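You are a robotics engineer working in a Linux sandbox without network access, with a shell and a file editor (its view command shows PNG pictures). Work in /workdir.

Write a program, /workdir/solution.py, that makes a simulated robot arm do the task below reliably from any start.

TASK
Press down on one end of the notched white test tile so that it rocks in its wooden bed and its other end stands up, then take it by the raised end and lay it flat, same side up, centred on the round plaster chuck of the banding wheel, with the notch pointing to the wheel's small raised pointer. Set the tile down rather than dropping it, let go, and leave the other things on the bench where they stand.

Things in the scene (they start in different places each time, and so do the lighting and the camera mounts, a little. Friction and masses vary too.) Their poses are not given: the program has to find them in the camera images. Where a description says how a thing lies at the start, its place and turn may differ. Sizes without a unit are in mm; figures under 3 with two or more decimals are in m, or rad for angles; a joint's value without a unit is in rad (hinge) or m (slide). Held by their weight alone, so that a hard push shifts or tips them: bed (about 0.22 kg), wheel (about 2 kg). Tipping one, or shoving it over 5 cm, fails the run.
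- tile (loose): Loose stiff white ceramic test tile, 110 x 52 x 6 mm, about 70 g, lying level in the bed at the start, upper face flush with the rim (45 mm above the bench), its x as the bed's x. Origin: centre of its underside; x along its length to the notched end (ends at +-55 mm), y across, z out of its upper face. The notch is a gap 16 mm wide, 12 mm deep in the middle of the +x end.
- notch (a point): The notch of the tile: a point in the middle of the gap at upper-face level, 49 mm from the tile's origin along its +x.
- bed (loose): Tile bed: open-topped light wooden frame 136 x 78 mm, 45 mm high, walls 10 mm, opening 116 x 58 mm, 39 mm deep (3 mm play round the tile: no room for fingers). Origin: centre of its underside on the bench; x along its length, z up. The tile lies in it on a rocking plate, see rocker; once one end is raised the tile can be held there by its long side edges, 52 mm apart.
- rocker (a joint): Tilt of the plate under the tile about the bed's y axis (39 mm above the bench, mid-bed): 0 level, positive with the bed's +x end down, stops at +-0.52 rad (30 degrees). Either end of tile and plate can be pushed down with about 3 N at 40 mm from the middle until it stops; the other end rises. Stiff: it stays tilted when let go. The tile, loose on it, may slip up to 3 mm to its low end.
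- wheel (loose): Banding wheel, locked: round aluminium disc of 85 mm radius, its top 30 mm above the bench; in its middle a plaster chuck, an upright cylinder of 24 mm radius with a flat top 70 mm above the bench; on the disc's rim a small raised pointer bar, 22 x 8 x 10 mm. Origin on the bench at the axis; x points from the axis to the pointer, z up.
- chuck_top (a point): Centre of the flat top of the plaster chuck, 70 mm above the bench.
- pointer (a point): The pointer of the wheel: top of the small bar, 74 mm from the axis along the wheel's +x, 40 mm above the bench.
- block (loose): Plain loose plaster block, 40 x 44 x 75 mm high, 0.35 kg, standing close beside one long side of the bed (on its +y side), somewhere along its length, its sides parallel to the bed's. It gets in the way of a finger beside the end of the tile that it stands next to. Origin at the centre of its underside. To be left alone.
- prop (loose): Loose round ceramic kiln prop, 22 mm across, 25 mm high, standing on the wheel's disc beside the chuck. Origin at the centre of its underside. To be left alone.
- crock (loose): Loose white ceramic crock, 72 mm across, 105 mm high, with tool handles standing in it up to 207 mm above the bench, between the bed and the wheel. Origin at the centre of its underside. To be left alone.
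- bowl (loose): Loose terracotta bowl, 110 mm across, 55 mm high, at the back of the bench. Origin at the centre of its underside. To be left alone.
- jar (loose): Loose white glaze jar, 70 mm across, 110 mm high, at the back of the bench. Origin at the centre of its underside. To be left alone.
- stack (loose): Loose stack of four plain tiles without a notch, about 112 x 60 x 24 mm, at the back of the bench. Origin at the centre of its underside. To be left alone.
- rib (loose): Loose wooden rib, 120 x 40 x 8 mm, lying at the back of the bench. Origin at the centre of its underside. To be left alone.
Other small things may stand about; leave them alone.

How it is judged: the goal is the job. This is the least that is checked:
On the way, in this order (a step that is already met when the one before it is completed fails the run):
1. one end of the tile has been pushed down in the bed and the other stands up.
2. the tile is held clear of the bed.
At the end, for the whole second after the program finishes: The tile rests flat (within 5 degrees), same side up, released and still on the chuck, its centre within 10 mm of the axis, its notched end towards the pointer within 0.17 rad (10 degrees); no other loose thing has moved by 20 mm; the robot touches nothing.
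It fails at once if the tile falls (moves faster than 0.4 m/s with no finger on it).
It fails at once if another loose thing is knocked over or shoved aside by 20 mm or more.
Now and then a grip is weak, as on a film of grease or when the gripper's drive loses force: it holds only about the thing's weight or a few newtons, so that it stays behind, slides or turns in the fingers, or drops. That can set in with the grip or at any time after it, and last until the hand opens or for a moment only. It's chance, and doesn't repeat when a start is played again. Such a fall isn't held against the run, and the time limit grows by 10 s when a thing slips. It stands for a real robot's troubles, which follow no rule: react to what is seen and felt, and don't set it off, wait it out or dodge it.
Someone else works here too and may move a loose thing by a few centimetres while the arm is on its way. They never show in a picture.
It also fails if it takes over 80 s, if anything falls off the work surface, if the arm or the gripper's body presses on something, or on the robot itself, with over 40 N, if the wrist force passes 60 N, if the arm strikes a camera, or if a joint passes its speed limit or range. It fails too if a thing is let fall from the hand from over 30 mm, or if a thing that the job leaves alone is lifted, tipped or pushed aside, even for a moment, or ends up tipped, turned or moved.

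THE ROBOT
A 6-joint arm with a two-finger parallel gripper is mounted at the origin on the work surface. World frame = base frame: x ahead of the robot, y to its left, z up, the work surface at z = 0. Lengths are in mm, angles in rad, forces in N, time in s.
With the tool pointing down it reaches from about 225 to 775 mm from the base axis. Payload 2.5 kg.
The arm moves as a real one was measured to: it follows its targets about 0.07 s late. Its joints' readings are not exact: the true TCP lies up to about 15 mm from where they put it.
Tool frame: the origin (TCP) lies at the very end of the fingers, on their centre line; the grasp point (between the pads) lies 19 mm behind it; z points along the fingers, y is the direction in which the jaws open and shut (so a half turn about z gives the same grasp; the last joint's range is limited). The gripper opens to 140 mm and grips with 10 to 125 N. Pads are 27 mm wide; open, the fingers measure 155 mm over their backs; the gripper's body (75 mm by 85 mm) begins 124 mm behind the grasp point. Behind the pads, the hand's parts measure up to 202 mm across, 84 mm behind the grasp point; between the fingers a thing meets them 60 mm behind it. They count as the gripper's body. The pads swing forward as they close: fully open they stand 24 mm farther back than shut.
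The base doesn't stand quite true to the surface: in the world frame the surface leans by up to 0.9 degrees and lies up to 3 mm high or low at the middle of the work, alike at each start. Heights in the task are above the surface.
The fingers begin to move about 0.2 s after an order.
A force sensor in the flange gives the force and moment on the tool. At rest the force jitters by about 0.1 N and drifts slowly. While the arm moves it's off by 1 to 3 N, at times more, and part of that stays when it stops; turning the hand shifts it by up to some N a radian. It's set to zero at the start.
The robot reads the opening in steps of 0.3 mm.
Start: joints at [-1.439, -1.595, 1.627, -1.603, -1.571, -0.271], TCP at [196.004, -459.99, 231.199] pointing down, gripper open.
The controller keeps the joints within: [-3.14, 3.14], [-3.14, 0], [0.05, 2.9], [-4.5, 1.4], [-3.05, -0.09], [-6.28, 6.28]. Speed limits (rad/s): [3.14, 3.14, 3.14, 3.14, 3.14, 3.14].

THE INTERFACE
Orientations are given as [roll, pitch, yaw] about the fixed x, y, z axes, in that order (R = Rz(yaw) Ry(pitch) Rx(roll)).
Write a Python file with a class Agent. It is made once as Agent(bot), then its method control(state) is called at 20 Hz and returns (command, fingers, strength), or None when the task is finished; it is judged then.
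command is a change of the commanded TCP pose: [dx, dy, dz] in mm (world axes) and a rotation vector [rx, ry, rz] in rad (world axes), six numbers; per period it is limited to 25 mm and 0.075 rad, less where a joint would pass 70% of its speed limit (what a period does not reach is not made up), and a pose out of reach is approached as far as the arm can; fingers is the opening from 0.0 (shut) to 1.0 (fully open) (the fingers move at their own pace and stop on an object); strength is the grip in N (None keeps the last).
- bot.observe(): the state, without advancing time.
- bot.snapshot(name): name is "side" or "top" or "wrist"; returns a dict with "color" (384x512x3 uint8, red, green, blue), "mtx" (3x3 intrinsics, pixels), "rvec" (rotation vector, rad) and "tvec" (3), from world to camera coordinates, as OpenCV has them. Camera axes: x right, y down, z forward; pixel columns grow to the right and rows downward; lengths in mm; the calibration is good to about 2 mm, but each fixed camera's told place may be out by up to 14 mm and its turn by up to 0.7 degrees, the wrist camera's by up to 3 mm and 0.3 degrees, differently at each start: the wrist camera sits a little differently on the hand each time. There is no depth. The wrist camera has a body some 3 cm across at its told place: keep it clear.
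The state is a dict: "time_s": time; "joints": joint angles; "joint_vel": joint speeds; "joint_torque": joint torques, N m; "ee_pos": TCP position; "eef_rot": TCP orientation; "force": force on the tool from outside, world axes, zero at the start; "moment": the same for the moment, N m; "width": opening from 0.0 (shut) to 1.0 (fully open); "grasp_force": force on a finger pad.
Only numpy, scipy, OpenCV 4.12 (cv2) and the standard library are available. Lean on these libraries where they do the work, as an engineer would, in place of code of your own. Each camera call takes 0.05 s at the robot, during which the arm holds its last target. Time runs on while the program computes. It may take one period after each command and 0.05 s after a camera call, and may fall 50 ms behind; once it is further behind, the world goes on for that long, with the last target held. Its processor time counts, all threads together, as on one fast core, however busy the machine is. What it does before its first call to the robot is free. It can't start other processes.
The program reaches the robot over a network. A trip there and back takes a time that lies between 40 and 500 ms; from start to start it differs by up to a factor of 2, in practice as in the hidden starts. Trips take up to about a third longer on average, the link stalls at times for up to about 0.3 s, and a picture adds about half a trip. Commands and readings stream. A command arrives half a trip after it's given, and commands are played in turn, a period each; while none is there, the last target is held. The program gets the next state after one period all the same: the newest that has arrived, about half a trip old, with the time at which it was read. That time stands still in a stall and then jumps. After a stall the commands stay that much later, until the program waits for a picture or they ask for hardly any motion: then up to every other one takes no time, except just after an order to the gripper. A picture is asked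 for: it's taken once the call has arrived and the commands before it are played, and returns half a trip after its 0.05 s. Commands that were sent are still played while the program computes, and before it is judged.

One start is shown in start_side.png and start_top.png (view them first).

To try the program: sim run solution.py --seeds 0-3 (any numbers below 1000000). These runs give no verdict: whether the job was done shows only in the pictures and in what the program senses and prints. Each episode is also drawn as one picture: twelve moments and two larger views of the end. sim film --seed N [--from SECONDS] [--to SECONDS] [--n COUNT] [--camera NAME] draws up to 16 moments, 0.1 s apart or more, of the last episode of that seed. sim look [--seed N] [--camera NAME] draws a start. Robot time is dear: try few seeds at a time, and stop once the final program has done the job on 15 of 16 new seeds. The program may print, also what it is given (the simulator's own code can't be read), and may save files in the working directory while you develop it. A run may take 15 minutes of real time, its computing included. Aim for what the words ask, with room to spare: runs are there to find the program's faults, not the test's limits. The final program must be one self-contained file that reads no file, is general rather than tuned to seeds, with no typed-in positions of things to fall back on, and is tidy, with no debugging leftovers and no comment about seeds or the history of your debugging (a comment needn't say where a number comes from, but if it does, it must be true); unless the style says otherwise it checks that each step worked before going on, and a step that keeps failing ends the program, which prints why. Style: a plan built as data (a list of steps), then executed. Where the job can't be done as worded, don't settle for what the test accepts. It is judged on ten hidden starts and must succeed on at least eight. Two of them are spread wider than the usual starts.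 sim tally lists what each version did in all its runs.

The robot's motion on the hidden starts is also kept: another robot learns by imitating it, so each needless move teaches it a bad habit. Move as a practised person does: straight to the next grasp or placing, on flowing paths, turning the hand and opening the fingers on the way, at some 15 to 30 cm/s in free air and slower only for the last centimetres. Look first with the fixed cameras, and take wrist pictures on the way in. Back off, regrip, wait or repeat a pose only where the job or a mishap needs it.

View /workdir/start_side.png

View /workdir/start_top.png

```bash
cd /workdir; ls -la; sim --help; sim run --help; sim look --help; sim film --help; python3 -V; nproc
```

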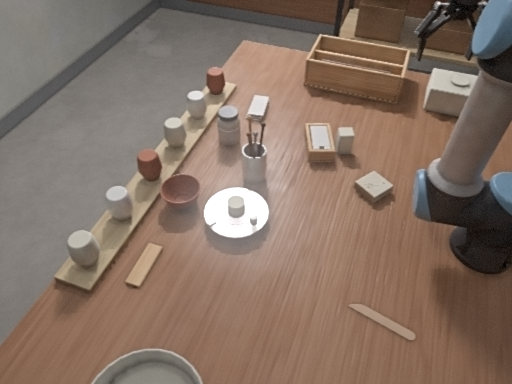

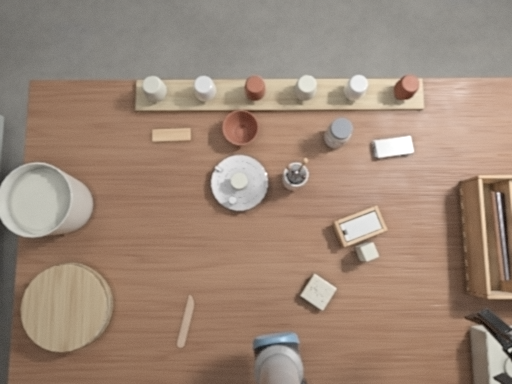

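```text
total 504
drwxr-xr-x  3 agent agent   4096 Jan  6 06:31 .
drwxr-xr-x 23 root  root    4096 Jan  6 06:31 ..
drwxr-xr-x  2 agent agent   4096 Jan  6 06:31 pics
-rw-r--r--  1 agent agent 253925 Jan  1  1970 start_side.png
-rw-r--r--  1 agent agent 247416 Jan  1  1970 start_top.png
usage: sim [-h] {run,look,film,tally} ...

positional arguments:
  {run,look,film,tally}

options:
  -h, --help            show this help message and exit
usage: sim run [-h] [--seeds SEEDS] [--film] program

positional arguments:
  program

options:
  -h, --help     show this help message and exit
  --seeds SEEDS
  --film
usage: sim look [-h] [--seed SEED] [--camera CAMERA]

options:
  -h, --help       show this help message and exit
  --seed SEED
  --camera CAMERA
usage: sim film [-h] [--seed SEED] [--from START] [--to STOP] [--n N]
                [--camera CAMERA]

options:
  -h, --help       show this help message and exit
  --seed SEED
  --from START
  --to STOP
  --n N
  --camera CAMERA
Python 3.13.15
4
```

```bash
cd /workdir; for s in 0 1; do sim look --seed $s; done; sim look --seed 0 --camera wrist; ls pics; sim tally; python3 -c "import matplotlib, PIL"; pip list 2>/dev/null
```

```text
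picture: /workdir/pics/look_1.png
picture: /workdir/pics/look_2.png
picture: /workdir/pics/look_3.png
look_1.png
look_2.png
look_3.png
no runs yet
Traceback (most recent call last):
  File "<string>", line 1, in <module>
    import matplotlib, PIL
ModuleNotFoundError: No module named 'matplotlib'
```

View /workdir/pics/look_1.png

View /workdir/pics/look_2.png

View /workdir/pics/look_3.png

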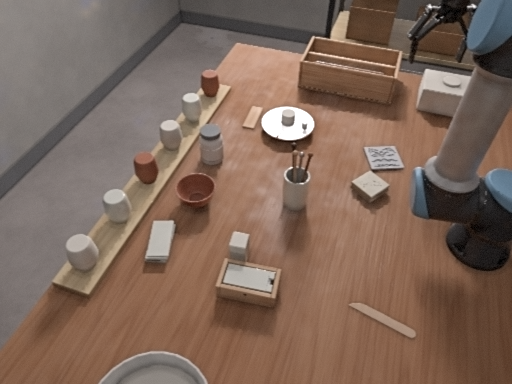

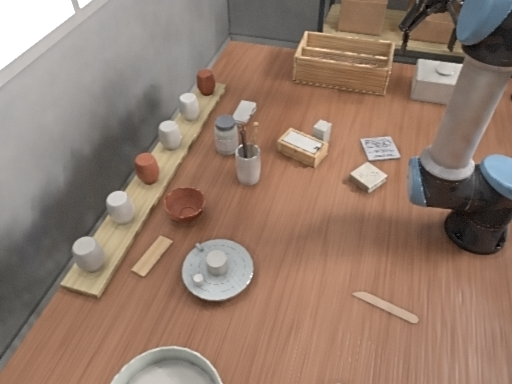

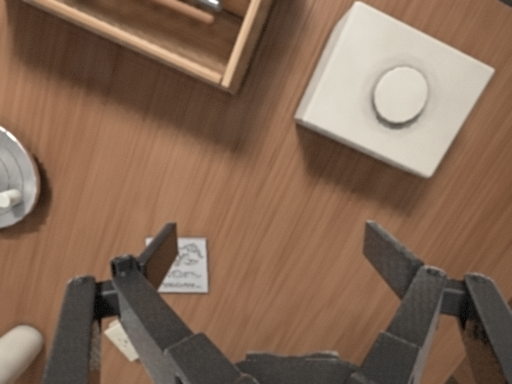

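```bash
cd /workdir; mkdir -p dev data; cat > dev/cap.py <<'E'
import numpy as np, pickle, os, time
class Agent:
    def __init__(s, bot):
        s.bot=bot
    def control(s, st):
        d={'state':st}
        for n in ('top','side','wrist'):
            d[n]=s.bot.snapshot(n); print(n, s.bot.observe()['time_s'])
        k=len([f for f in os.listdir('/workdir/data') if f.startswith('start')])
        pickle.dump(d,open('/workdir/data/start%03d.pkl'%k,'wb'))
        if k==0: print(st, {n:{a:b for a,b in d[n].items() if a!='color'} for n in ('top','side','wrist')})
        return None
E
time sim run dev/cap.py --seeds 0-3; ls data pics
```

```text
seed 0: ran (2.02 s)
  peaks (forces smoothed over 0.04 s; joint_speed as a share of its limit): {'wrist_N': 0.03, 'joint_speed': 0.0}
  printed:
    top 0.1917
    side 0.4167
    wrist 0.6583
seed 1: ran (1.84 s)
  peaks (forces smoothed over 0.04 s; joint_speed as a share of its limit): {'wrist_N': 0.03, 'joint_speed': 0.0}
  printed:
    top 0.1417
    side 0.325
    wrist 0.5
    {'time_s': 0.0, 'joints': array([-1.439292, -1.594488,  1.6272  , -1.603512, -1.5708  , -0.271296]), 'joint_vel': array([-2.65280973e-04,  3.58469274e-04, -1.56708162e-03, -4.43492203e-06,
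            1.82138918e-03,  1.42177450e-03]), 'joint_torque': array([  0.27553982, -23.15631712, -23.62595377,  -2.62381594,
             0.04756334,   0.02877367]), 'ee_pos': array([ 196.00805998, -459.99354262,  231.19428046]), 'eef_rot': array([ 3.14158813e+00, -2.55450898e-06, -1.16799600e+00]), 'force': array([0., 0., 0.]), 'moment': array([0.00647103, 0.00431377, 0.00243835]), 'grasp_force': 0.0, 'width': 0.9991785714285714} {'top': {'mtx': array([[398.45727009,   0.        , 256.94856177],
           [  0.        , 398.45727009, 191.44441585],
           [  0.        ,   0.        ,   1.        ]]), 'rvec': array([ 2.13353847, -2.17636831,  0.1378587 ]), 'tvec': array([  79.83950799,  574.69423031, 1159.99554399])}, 'side': {'mtx': array([[428.8929872 ,   0.        , 254.98646061],
           [  0.        , 428.8929872 , 183.58813266],
           [  0.        ,   0.        ,   1.        ]]), 'rvec': array([ 0.40444557, -2.78243803,  1.12534589]), 'tvec': array([ 568.24992687,  127.00449906, 1122.3404244 ])}, 'wrist': {'mtx': array([[283.5745787 ,   0.        , 254.87608465],
           [  0.        , 283.5745787 , 193.28162337],
           [  0.        ,   0.        ,   1.        ]]), 'rvec': array([-0.61299805,  3.00494717,  0.38283909]), 'tvec': array([  9.78652121, 451.0914888 , 587.87740464])}}
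seed 2: ran (2.04 s)
  peaks (forces smoothed over 0.04 s; joint_speed as a share of its limit): {'wrist_N': 0.03, 'joint_speed': 0.0}
  printed:
    top 0.175
    side 0.4417
    wrist 0.675
seed 3: ran (1.82 s)
  peaks (forces smoothed over 0.04 s; joint_speed as a share of its limit): {'wrist_N': 0.03, 'joint_speed': 0.0}
  printed:
    top 0.1333
    side 0.3083
    wrist 0.4833
4 run
data:
start000.pkl
start001.pkl
start002.pkl
start003.pkl

pics:
look_1.png
look_2.png
look_3.png

real	0m4.301s
user	0m0.028s
sys	0m0.004s
```

```bash
cd /workdir; rm data/*; cat > dev/cap.py <<'E'
import numpy as np, pickle
class Agent:
    def __init__(s, bot):
        s.bot=bot
    def control(s, st):
        d={'state':st}
        for n in ('top','side','wrist'):
            d[n]=s.bot.snapshot(n)
        k='%d'%(abs(d['top']['tvec'][0])*1000)
        pickle.dump(d,open('/workdir/data/start_%s.pkl'%k,'wb')); print('key',k)
        return None
E
sim run dev/cap.py --seeds 0-11 > dev/cap.log; python3 - <<'E'
import re,os
t=open('dev/cap.log').read()
for s,k in re.findall(r'seed (\d+):.*?key (\d+)',t,re.S): os.rename(f'data/start_{k}.pkl',f'data/s{int(s):03d}.pkl')
import pickle,cv2,numpy as np
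from scipy.spatial.transform import Rotation as Ro
np.set_printoptions(precision=3,suppress=True,linewidth=150)
ims=[]
for s in range(12):
    d=pickle.load(open(f'data/s{s:03d}.pkl','rb'))
    for n in ('top','side','wrist'):
        c=d[n];R=cv2.Rodrigues(c['rvec'])[0];p=-R.T@c['tvec']
        if n=='wrist':
            Rt=Ro.from_euler('xyz',d['state']['eef_rot']).as_matrix()
            print(s,n,Rt.T@(p-d['state']['ee_pos']),(Rt.T@R.T).T.ravel(),c['mtx'][0,0])
        elif s<4: print(s,n,p,R[2],c['mtx'][0,0])
    ims.append(d['top']['color'][60:340,60:460,::-1])
cv2.imwrite('pics/tops.png',np.vstack([np.hstack(ims[i*4:i*4+4]) for i in range(3)]))
E
```

View /workdir/pics/tops.png

```text
0 top [ 450.61    55.847 1209.266] [ 0.118 -0.01  -0.993] 398.45727008568355
0 side [342.911 808.64  881.988] [ 0.207 -0.666 -0.717] 428.89298720332437
0 wrist [  84.121   -9.819 -224.758] [-0.     1.    -0.    -0.968 -0.    -0.251 -0.251  0.     0.968] 283.5745786964589
1 top [ 423.287   69.543 1224.022] [ 0.128 -0.001 -0.992] 398.45727008568355
1 side [342.781 822.245 897.274] [ 0.203 -0.666 -0.718] 428.89298720332437
1 wrist [  84.112   -9.808 -224.745] [-0.     1.    -0.    -0.968 -0.    -0.251 -0.251  0.     0.968] 283.5745786964589
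2 top [ 441.804   82.771 1238.08 ] [ 0.126 -0.03  -0.992] 398.45727008568355
2 side [341.389 831.267 920.391] [ 0.223 -0.659 -0.718] 428.89298720332437
2 wrist [  84.121   -9.799 -224.751] [-0.     1.    -0.    -0.968 -0.    -0.251 -0.251  0.     0.968] 283.5745786964589
3 top [ 453.899   66.466 1237.353] [ 0.093 -0.001 -0.996] 398.45727008568355
3 side [322.302 840.194 886.345] [ 0.214 -0.694 -0.688] 428.89298720332437
3 wrist [  84.118   -9.805 -224.741] [-0.     1.    -0.    -0.968 -0.    -0.251 -0.251  0.     0.968] 283.5745786964589
4 wrist [  84.115   -9.806 -224.755] [-0.     1.    -0.    -0.968 -0.    -0.251 -0.251  0.     0.968] 283.5745786964589
5 wrist [  84.123   -9.801 -224.728] [-0.     1.    -0.    -0.968 -0.    -0.251 -0.251  0.     0.968] 283.5745786964589
6 wrist [  84.121   -9.823 -224.734] [-0.     1.    -0.    -0.968 -0.    -0.251 -0.251  0.     0.968] 283.5745786964589
7 wrist [  84.108   -9.811 -224.74 ] [-0.     1.    -0.    -0.968 -0.    -0.251 -0.251  0.     0.968] 283.5745786964589
8 wrist [  84.12    -9.803 -224.724] [-0.     1.    -0.    -0.968 -0.    -0.251 -0.251  0.     0.968] 283.5745786964589
9 wrist [  84.132   -9.796 -224.751] [-0.     1.    -0.    -0.968 -0.    -0.251 -0.251  0.     0.968] 283.5745786964589
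10 wrist [  84.113   -9.807 -224.757] [-0.     1.    -0.    -0.968 -0.    -0.251 -0.251  0.     0.968] 283.5745786964589
11 wrist [  84.114   -9.796 -224.721] [-0.     1.    -0.    -0.968 -0.    -0.251 -0.251  0.     0.968] 283.5745786964589
```

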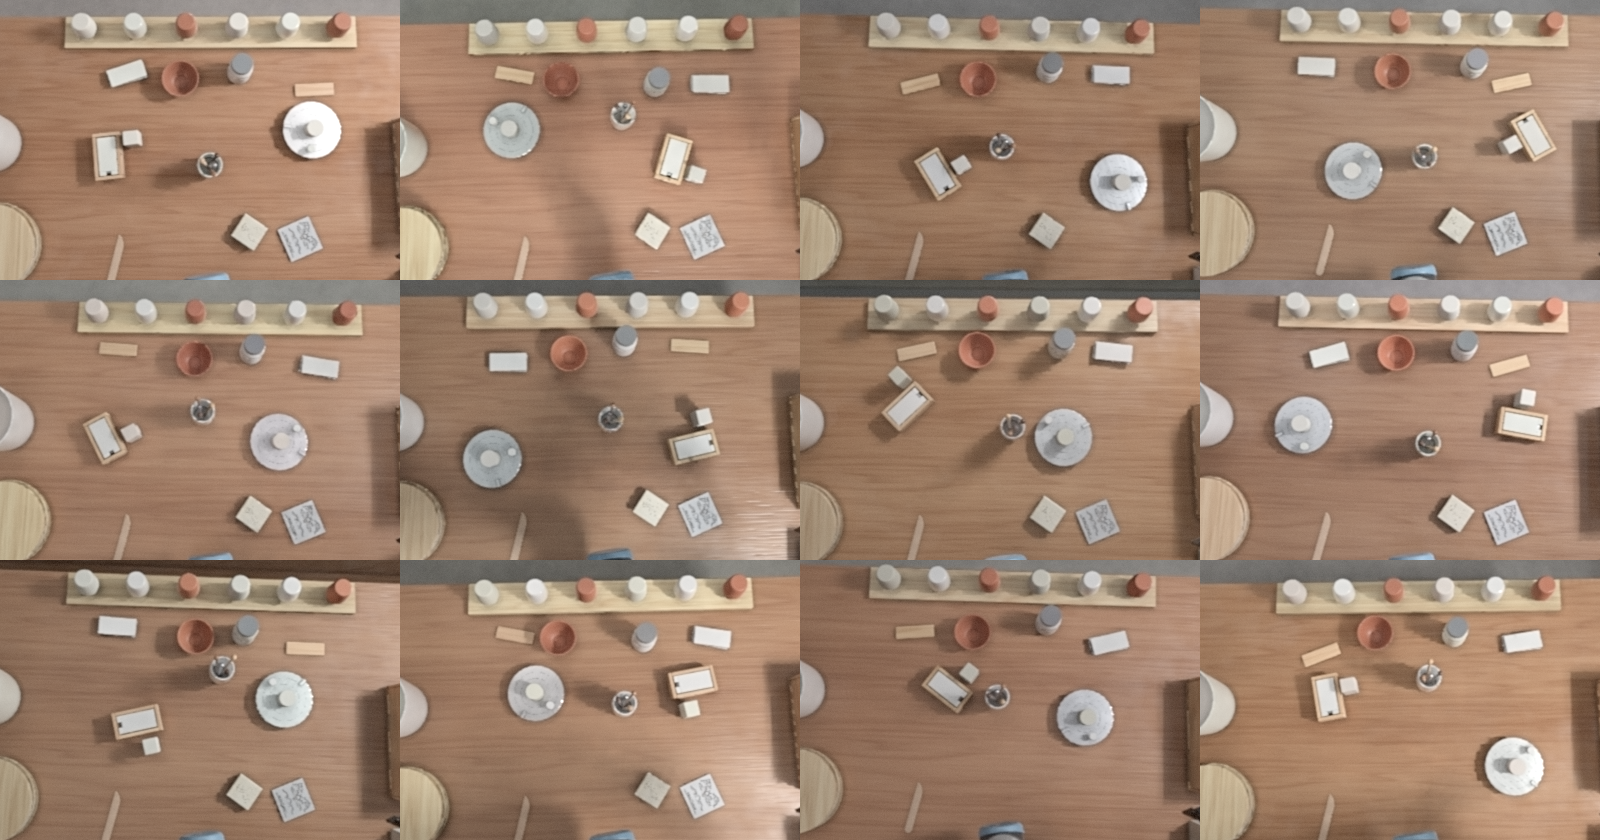

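```bash
cd /workdir; cat > dev/util.py <<'E'
import pickle,cv2,numpy as np
np.set_printoptions(precision=3,suppress=True,linewidth=150)
def load(s): return pickle.load(open(f'/workdir/data/s{s:03d}.pkl','rb'))
def ortho(c,z,x0,x1,y0,y1,res):
    X,Y=np.meshgrid(np.arange(x1,x0,-res),np.arange(y1,y0,-res),indexing='ij')
    P=np.stack([X,Y,np.full_like(X,z)],-1).astype(float)
    R=cv2.Rodrigues(c['rvec'])[0]; q=(P@R.T+c['tvec'])@c['mtx'].T
    return cv2.remap(c['color'],(q[...,0]/q[...,2]).astype('f4'),(q[...,1]/q[...,2]).astype('f4'),cv2.INTER_CUBIC)[...,::-1]
E
python3 - <<'E'
import sys; sys.path.insert(0,'dev')
from util import *
r=[]
for s in (0,5,6,10):
    d=load(s); r.append(np.hstack([ortho(d[n],40,330,780,-430,430,1.) for n in ('top','side')]))
cv2.imwrite('pics/a.png',np.vstack(r))
E
```

View /workdir/pics/a.png

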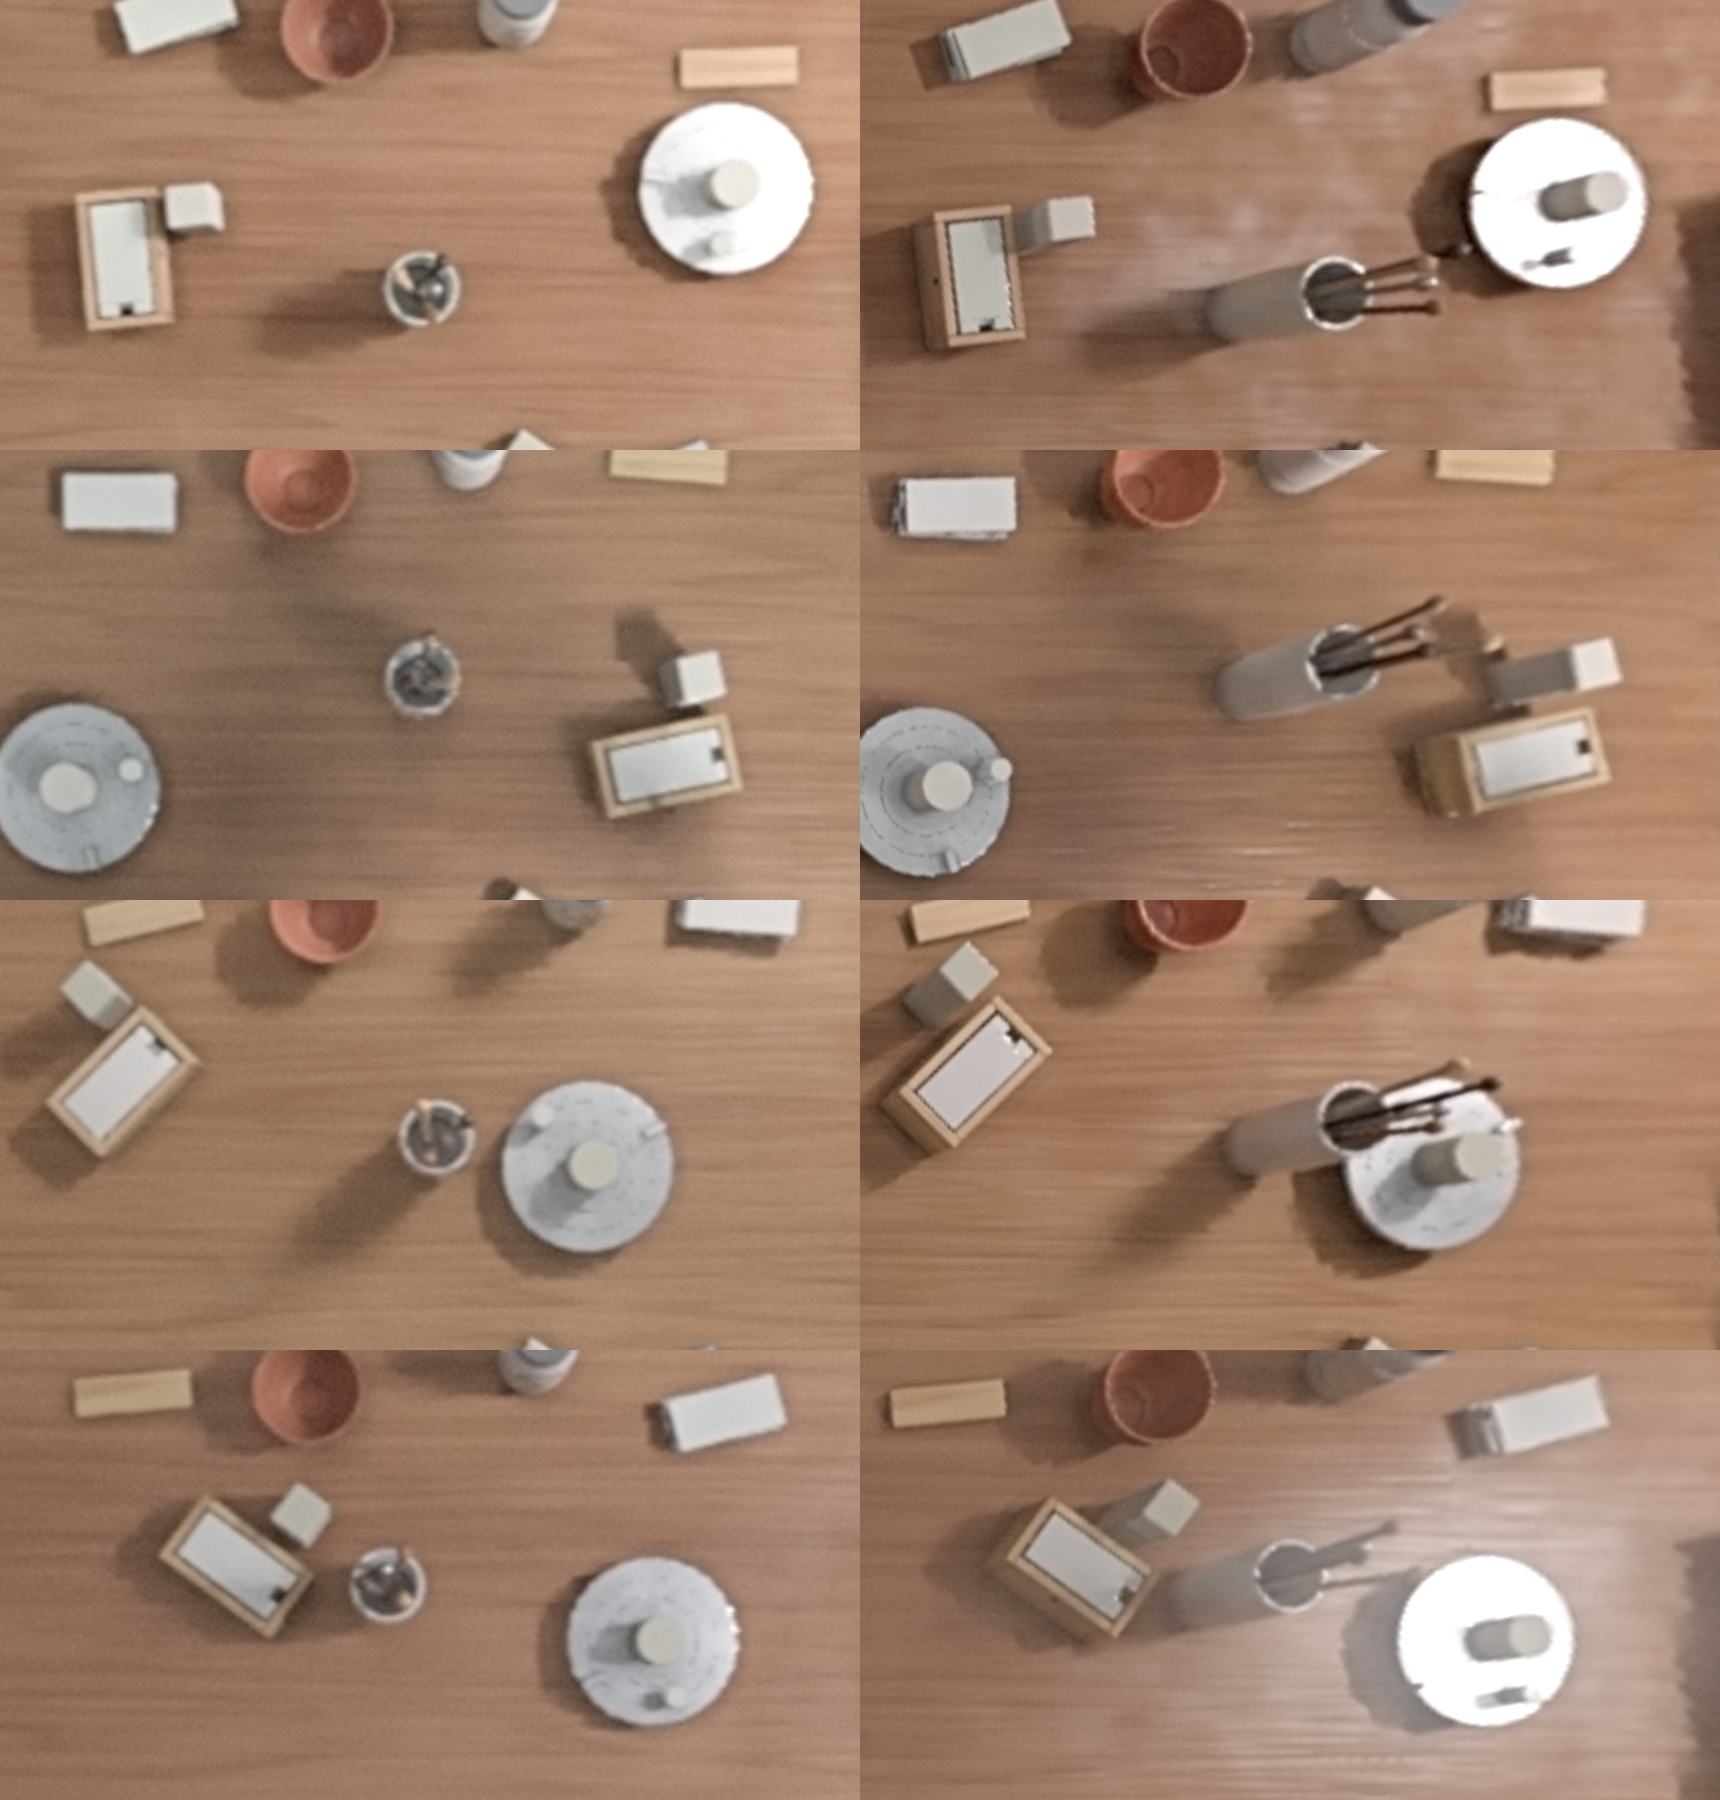

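```bash
cd /workdir; python3 - <<'E'
import sys; sys.path.insert(0,'dev')
from util import *
r=[];w=[]
for s in range(12):
    d=load(s); o=ortho(d['top'],40,250,850,-500,500,2.5).astype('f4')
    sat=(o[...,2]-o[...,0])/(o.sum(-1)/3+1)
    r.append(np.clip(255-sat*300,0,255).astype('u1'))
    w.append(d['wrist']['color'][190:,:,::-1])
cv2.imwrite('pics/a.png',np.vstack([np.hstack(r[i*4:i*4+4]) for i in range(3)]))
cv2.imwrite('pics/b.png',np.vstack([np.hstack(w[i*3:i*3+3]) for i in range(4)]))
cv2.imwrite('pics/c.png',cv2.resize(w[1],None,fx=3.5,fy=3.5,interpolation=cv2.INTER_CUBIC))
E
```

View /workdir/pics/a.png

View /workdir/pics/b.png

View /workdir/pics/c.png

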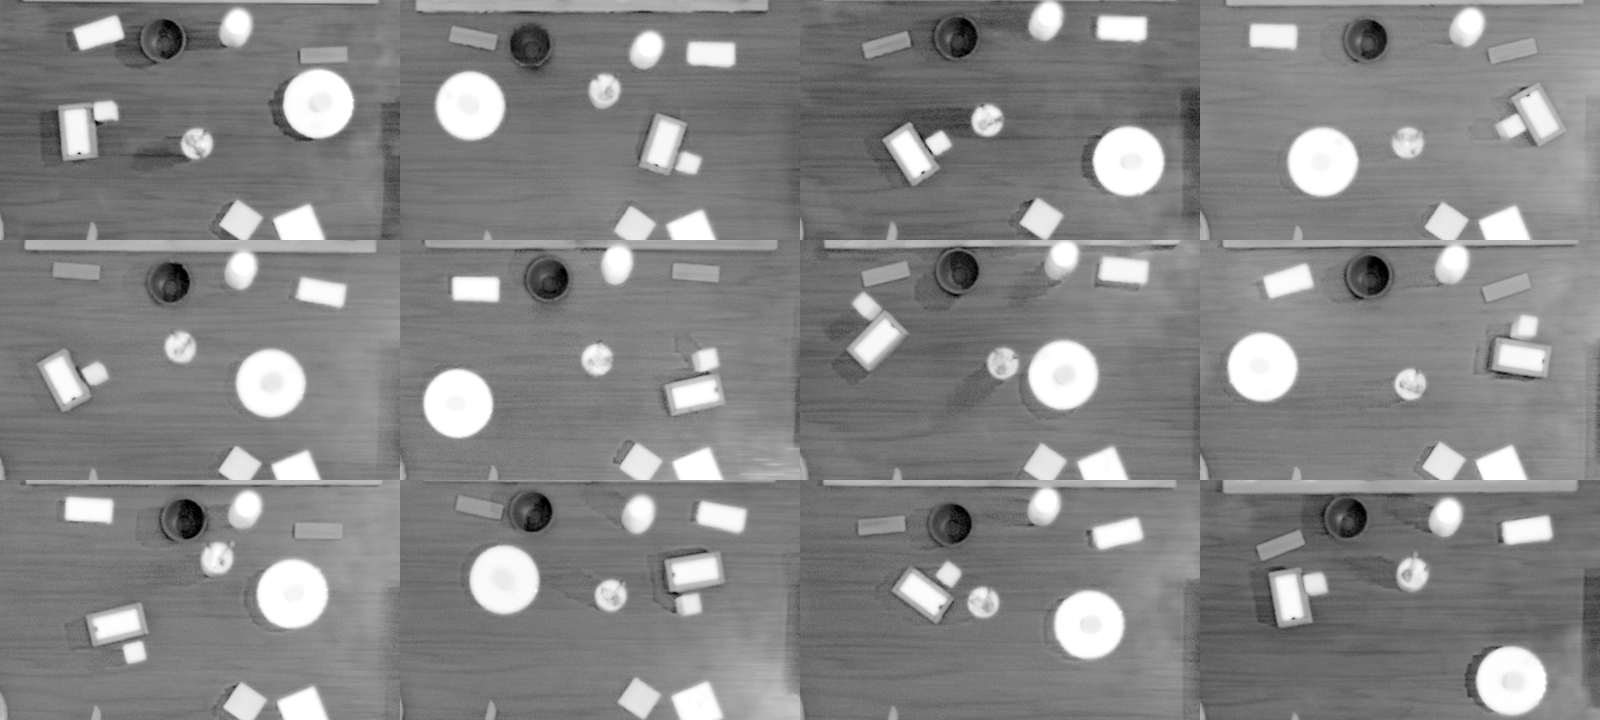

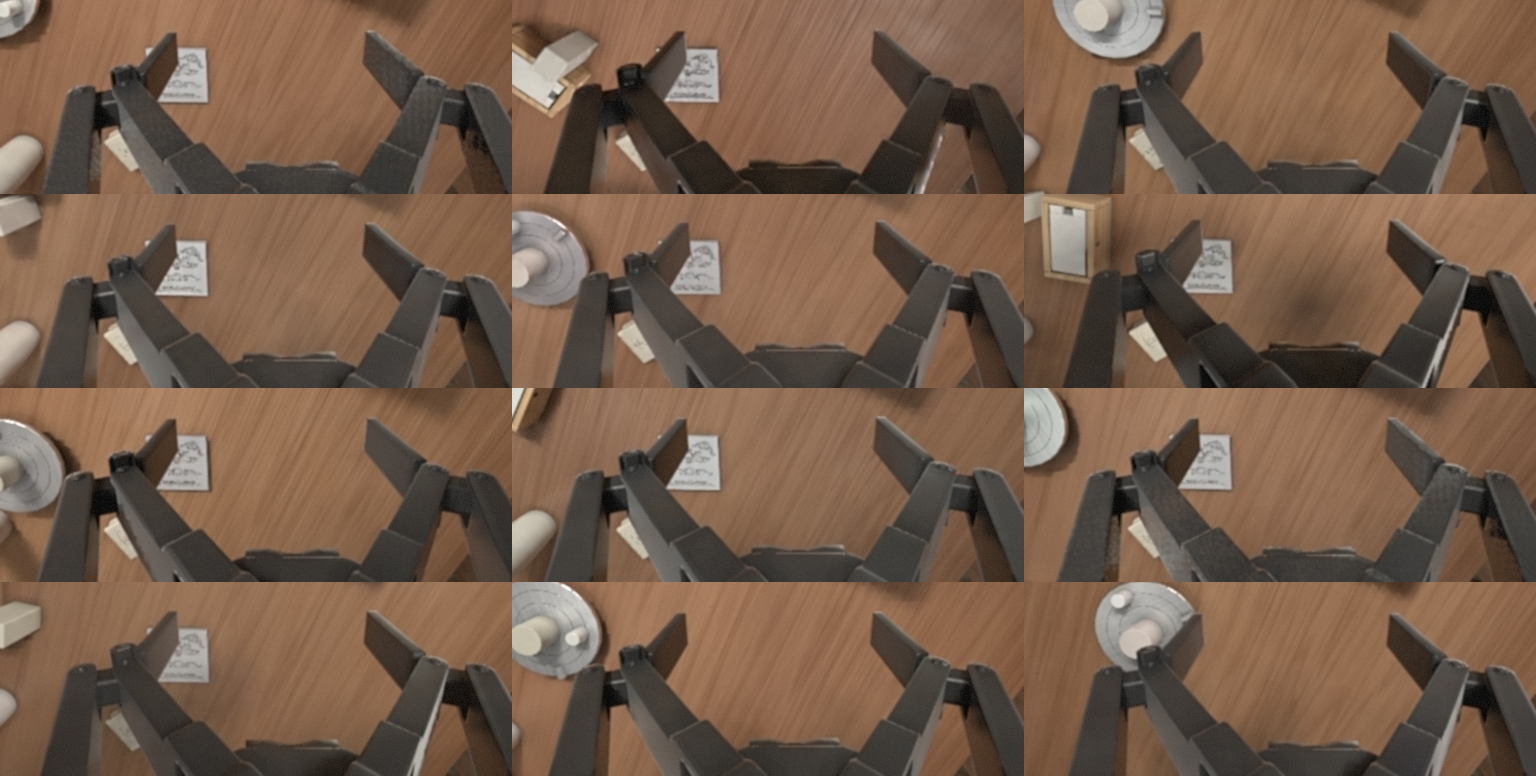

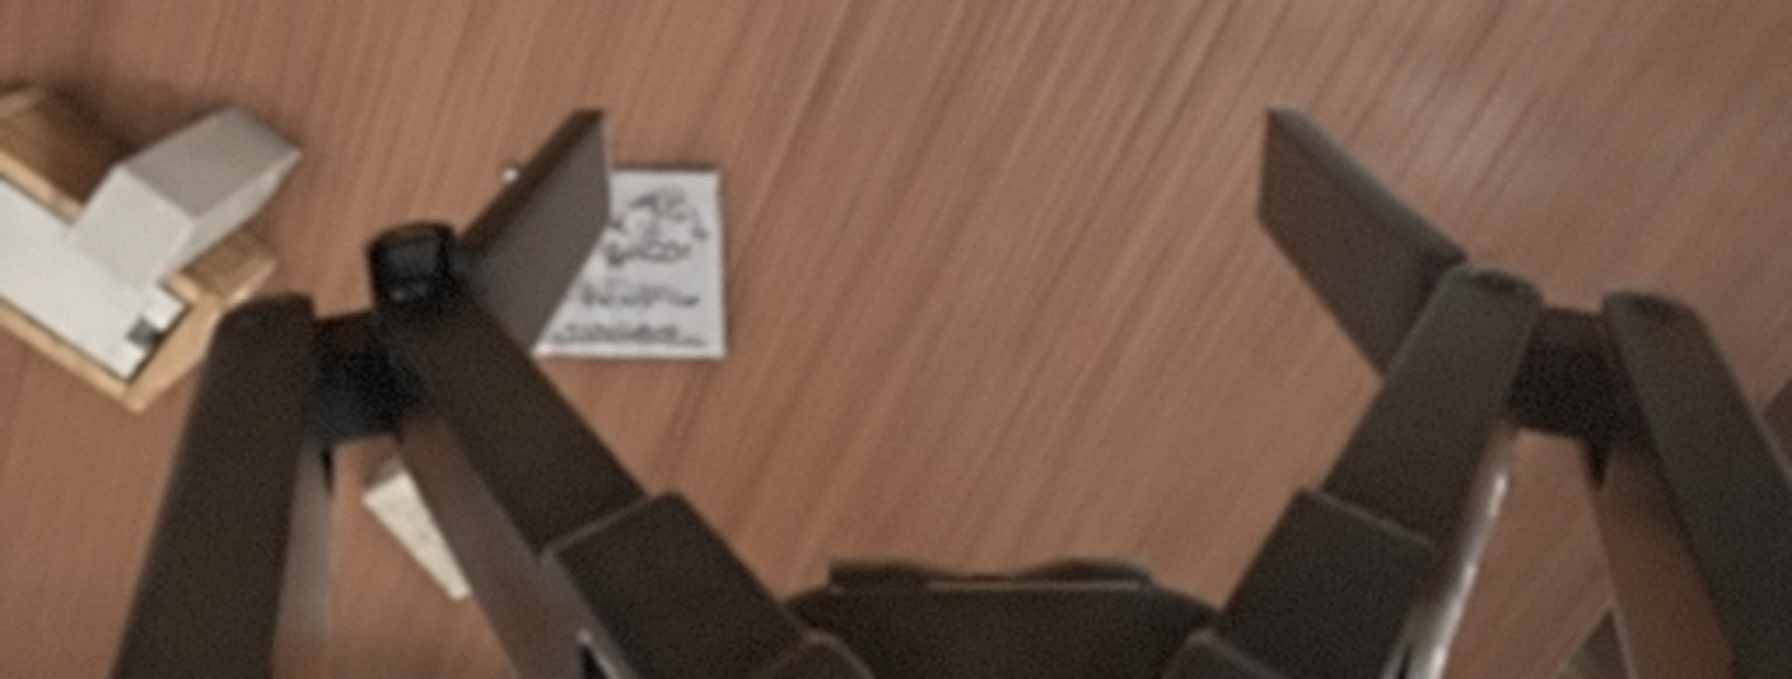

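```bash
cd /workdir; python3 - <<'E'
import sys; sys.path.insert(0,'dev')
from util import *
r=[]
for s in range(12):
    im=load(s)['wrist']['color'][...,::-1]
    r.append(cv2.resize(np.hstack([im[210:290,130:200],im[210:290,350:420]]),None,fx=3,fy=3,interpolation=cv2.INTER_CUBIC))
cv2.imwrite('pics/a.png',np.vstack([np.hstack(r[i*4:i*4+4]) for i in range(3)]))
for s in range(12):
    im=load(s)['wrist']['color'][...,0].astype('f4')
    def e(p):
        g=np.abs(np.gradient(p)); k=g[1:-1].argmax()+1; return k+0.5*(g[k-1]-g[k+1])/(g[k-1]-2*g[k]+g[k+1])
    a=166+e(im[226:236,166:184].mean(0)); b=354+e(im[226:236,354:372].mean(0))
    print(s,round(a,2),round(b,2),round(b-a,2),round((a+b)/2,2), round(340+e(im[340:368,240:256].mean(1)),2), load(s)['state']['width'])
E
```

View /workdir/pics/a.png

```text
0 176.15 364.32 188.17 270.24 353.31 0.9991785714285714
1 171.99 360.61 188.62 266.3 350.36 0.9991785714285714
2 176.87 363.87 187.0 270.37 351.92 0.9991785714285714
3 175.22 363.91 188.7 269.57 349.99 0.9991785714285714
4 176.64 361.99 185.35 269.31 340.32 0.9991785714285714
5 176.23 363.67 187.44 269.95 346.25 0.9991785714285714
6 175.97 365.97 190.01 270.97 359.95 0.9991785714285714
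7 174.31 362.8 188.49 268.56 349.24 0.9991785714285714
8 174.39 362.51 188.12 268.45 350.51 0.9991785714285714
9 176.77 365.29 188.52 271.03 347.79 0.9991785714285714
10 173.65 359.65 186.0 266.65 348.22 0.9991785714285714
11 177.7 364.48 186.79 271.09 350.98 0.9991785714285714
```

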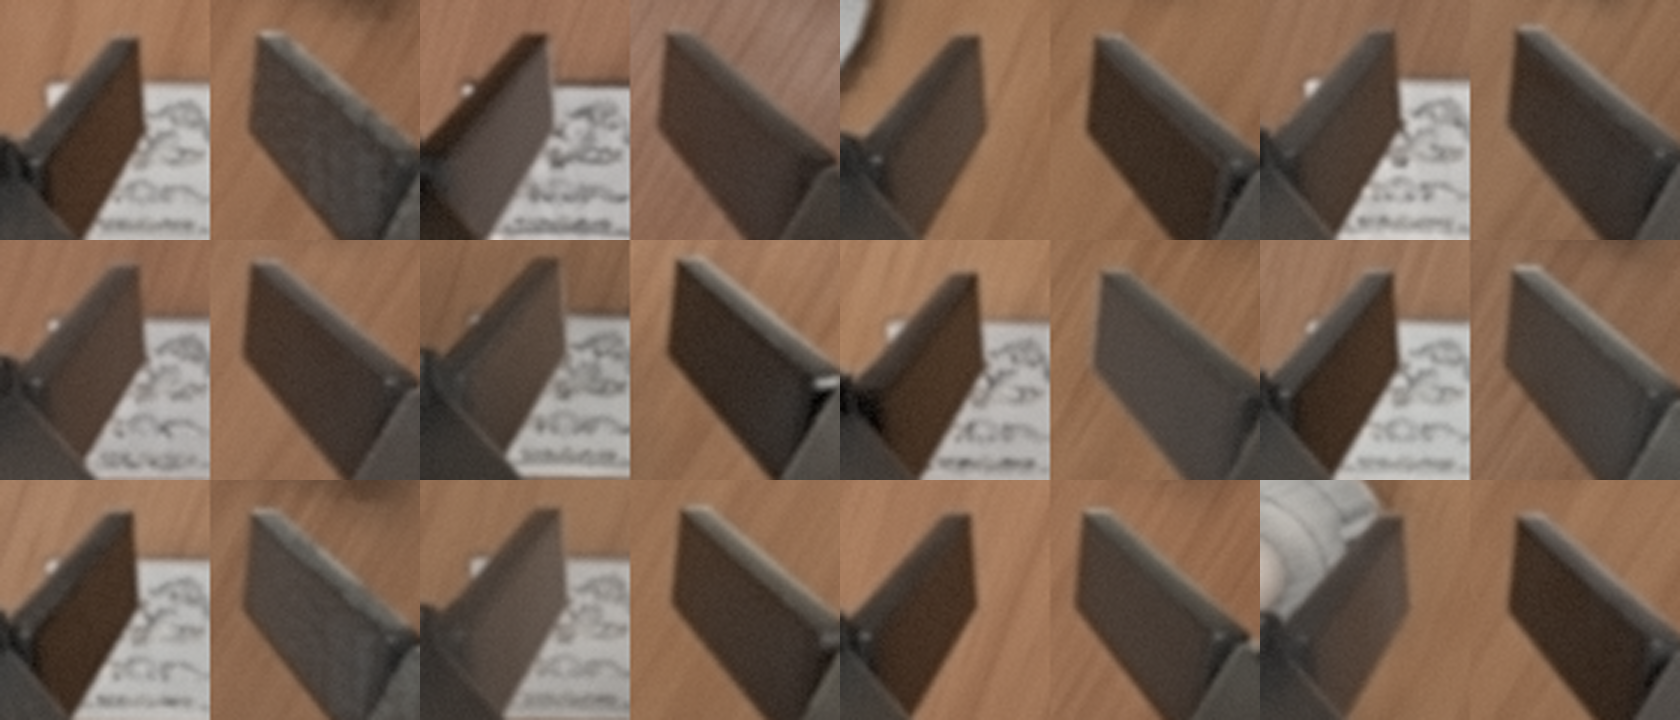

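```bash
cd /workdir; cat > dev/coarse.py <<'E'
import cv2, numpy as np
from scipy.spatial.transform import Rotation
def rot_z(a):
    c,s=np.cos(a),np.sin(a); return np.array([[c,-s,0],[s,c,0],[0,0,1.]])
class View:
    def __init__(s,shot):
        s.img=shot['color'].astype('f4'); s.K=np.array(shot['mtx']); s.R=cv2.Rodrigues(np.array(shot['rvec'],float))[0]; s.t=np.array(shot['tvec'],float).ravel()
    def project(s,P):
        q=(P@s.R.T+s.t)@s.K.T; return q[...,:2]/q[...,2:]
    def sample(s,P):
        uv=s.project(P).astype('f4'); sh=uv.shape[:-1]
        if uv.ndim==2: uv=uv[None]
        return cv2.remap(s.img,uv,None,cv2.INTER_LINEAR,borderMode=cv2.BORDER_REPLICATE).reshape(*sh,3)
def lum(c): return c.mean(-1)
def white(c): return np.clip(1-(c[...,0]-c[...,2])/(lum(c)+1)/0.55,0,1)
def patch(x0,x1,y0,y1,z,step=3):
    X,Y=np.meshgrid(np.arange(x0,x1+.01,step),np.arange(y0,y1+.01,step)); return np.c_[X.ravel(),Y.ravel(),np.full(X.size,z)]
def survey(v):
    res=4.
    X,Y=np.meshgrid(np.arange(200,860,res),np.arange(-560,560,res),indexing='ij')
    G=np.stack([X,Y,np.full_like(X,45)],-1)
    c=v.sample(G); W=white(c); L=np.log(lum(c)+1)
    k=np.arange(-27,28)*res; kx,ky=np.meshgrid(k,k,indexing='ij'); kr=np.hypot(kx,ky)
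    def con(I,a,b): return cv2.filter2D(I,-1,(a/a.sum()-b/b.sum()).astype('f4'),borderType=cv2.BORDER_REPLICATE)
    def peaks(S,n,r):
        S=S.copy(); o=[]
        for _ in range(n):
            i=np.unravel_index(S.argmax(),S.shape); o.append((i,S[i])); S[np.hypot(X-X[i],Y-Y[i])<r]=-9
        return o
    S=con(W,kr<82,(kr>88)&(kr<102)); pw=peaks(S,2,100)
    wheel=G[pw[0][0]]
    best=[]
    angs=np.radians(np.arange(0,180,12))
    for a in angs:
        u=abs(kx*np.cos(a)+ky*np.sin(a)); w=abs(-kx*np.sin(a)+ky*np.cos(a))
        d=np.maximum(u-55,w-26)
        best.append(con(W,d<-1,(d>3)&(d<13)))
    best=np.array(best); out=[]
    for i,sc in peaks(best.max(0),4,70):
        a=angs[best[:,i[0],i[1]].argmax()]; out.append((G[i],a,sc))
    S=con(W,kr<36,(kr>44)&(kr<56))
    cr=[(G[i],sc,lum(v.sample(G[i]+patch(-18,18,-18,18,0))).std()) for i,sc in peaks(S,7,70)]
    return wheel,[p[1] for p in pw],out,cr
if __name__=='__main__':
    from util import *
    import time
    for s in range(12):
        t=time.process_time(); w,ws,o,cr=survey(View(load(s)['top'])); print(s,time.process_time()-t,w,np.array(ws))
        print('   ',[(int(p[0]),int(p[1]),int(np.degrees(a)),round(float(sc),2)) for p,a,sc in o])
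        print('   ',[(int(p[0]),int(p[1]),round(float(a),2),int(sc)) for p,a,sc in cr])
E
cd dev; python3 coarse.py
```

```text
0 0.16058211600000005 [ 592. -292.   45.] [0.813 0.421]
    [(768, 252, 108, 0.71), (268, -224, 24, 0.53), (528, 312, 12, 0.46), (776, -92, 0, 0.45)]
    [(784, -92, 0.64, 7), (772, 232, 0.61, 4), (492, 8, 0.6, 33), (296, -100, 0.58, 4), (492, 304, 0.51, 14), (580, 232, 0.47, 24), (252, -236, 0.39, 14)]
1 0.06889125400000007 [584. 324.  45.] [0.782 0.37 ]
    [(716, -276, 84, 0.61), (728, -116, 156, 0.49), (272, -248, 24, 0.47), (496, -160, 156, 0.45)]
    [(728, -116, 0.64, 6), (624, -12, 0.59, 30), (712, -300, 0.55, 1), (516, -164, 0.52, 2), (284, -84, 0.51, 4), (440, -228, 0.38, 19), (256, -252, 0.36, 12)]
2 0.08013218899999996 [ 448. -320.   45.] [0.752 0.464]
    [(780, -300, 84, 0.63), (472, 228, 24, 0.51), (796, -116, 156, 0.45), (304, -104, 96, 0.41)]
    [(548, 32, 0.72, 30), (800, -116, 0.62, 9), (304, -100, 0.59, 4), (492, 240, 0.59, 5), (780, -280, 0.58, 1), (432, 200, 0.45, 37), (496, 144, 0.43, 28)]
3 0.07252753499999987 [448. 196.  45.] [0.679 0.366]
    [(760, 316, 84, 0.54), (264, -236, 24, 0.47), (780, -172, 156, 0.4), (560, -344, 24, 0.37)]
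    [(788, -172, 0.55, 5), (292, -116, 0.5, 4), (492, -20, 0.46, 21), (760, 340, 0.44, 2), (540, -360, 0.36, 2), (528, -272, 0.35, 37), (284, -236, 0.35, 16)]
4 0.07416479400000009 [ 492. -176.   45.] [0.688 0.373]
    [(720, -300, 84, 0.59), (284, -232, 108, 0.49), (508, 344, 24, 0.48), (772, -104, 156, 0.41)]
    [(776, -104, 0.58, 10), (284, -100, 0.56, 5), (580, 52, 0.54, 18), (524, 352, 0.52, 3), (724, -280, 0.49, 2), (272, -216, 0.39, 13), (524, 256, 0.38, 20)]
5 0.06527505200000006 [444. 356.  45.] [0.745 0.327]
    [(728, 312, 84, 0.64), (468, -228, 96, 0.43), (788, -44, 168, 0.41), (292, -232, 108, 0.4)]
    [(552, 8, 0.58, 14), (792, -44, 0.55, 8), (728, 332, 0.54, 1), (460, -208, 0.5, 5), (292, -100, 0.46, 5), (560, -260, 0.41, 43), (472, -280, 0.32, 30)]
6 0.068403145 [ 512. -156.   45.] [0.702 0.402]
    [(772, -308, 84, 0.53), (264, -232, 24, 0.5), (592, 312, 132, 0.46), (804, -152, 144, 0.39)]
    [(544, -8, 0.54, 13), (576, 328, 0.52, 4), (808, -156, 0.51, 5), (288, -112, 0.51, 4), (776, -284, 0.47, 1), (688, 336, 0.41, 14), (624, 276, 0.38, 32)]
7 0.06747422699999994 [532. 344.  45.] [0.706 0.355]
    [(748, 280, 108, 0.51), (264, -228, 24, 0.47), (552, -292, 84, 0.44), (788, -128, 156, 0.39)]
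    [(792, -132, 0.52, 12), (488, -24, 0.52, 21), (292, -108, 0.51, 4), (556, -272, 0.49, 3), (752, 256, 0.45, 3), (640, -312, 0.36, 28), (252, -240, 0.35, 13)]
8 0.07117284300000004 [ 568. -228.   45.] [0.64  0.384]
    [(776, 280, 84, 0.63), (264, -232, 24, 0.49), (492, 212, 96, 0.47), (772, -112, 156, 0.43)]
    [(652, -40, 0.6, 30), (784, -116, 0.59, 2), (780, 300, 0.53, 1), (292, -112, 0.53, 4), (484, 236, 0.51, 14), (412, 160, 0.41, 26), (504, 168, 0.41, 19)]
9 0.06867682300000011 [600. 240.  45.] [0.745 0.353]
    [(760, -300, 84, 0.57), (764, -100, 168, 0.47), (624, -236, 84, 0.46), (276, -216, 24, 0.43)]
    [(768, -96, 0.6, 7), (564, -24, 0.59, 28), (752, -324, 0.52, 2), (616, -204, 0.51, 22), (304, -96, 0.49, 4), (628, -276, 0.41, 18), (532, -224, 0.38, 24)]
10 0.06676404999999996 [ 488. -220.   45.] [0.699 0.385]
    [(716, -292, 108, 0.59), (568, 196, 59, 0.51), (784, -108, 156, 0.42), (628, 140, 48, 0.34)]
    [(784, -112, 0.62, 9), (544, 44, 0.57, 24), (580, 212, 0.55, 3), (712, -268, 0.52, 1), (624, 124, 0.42, 19), (536, 156, 0.33, 35), (496, -164, 0.3, 15)]
11 0.0891105029999999 [ 348. -276.   45.] [0.752 0.454]
    [(724, -316, 96, 0.66), (564, 284, 12, 0.51), (752, -112, 156, 0.49), (372, -224, 156, 0.4)]
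    [(760, -116, 0.67, 7), (616, -28, 0.6, 31), (728, -340, 0.57, 1), (528, 272, 0.52, 18), (596, 292, 0.41, 18), (596, 204, 0.4, 18), (356, -220, 0.36, 26)]
```

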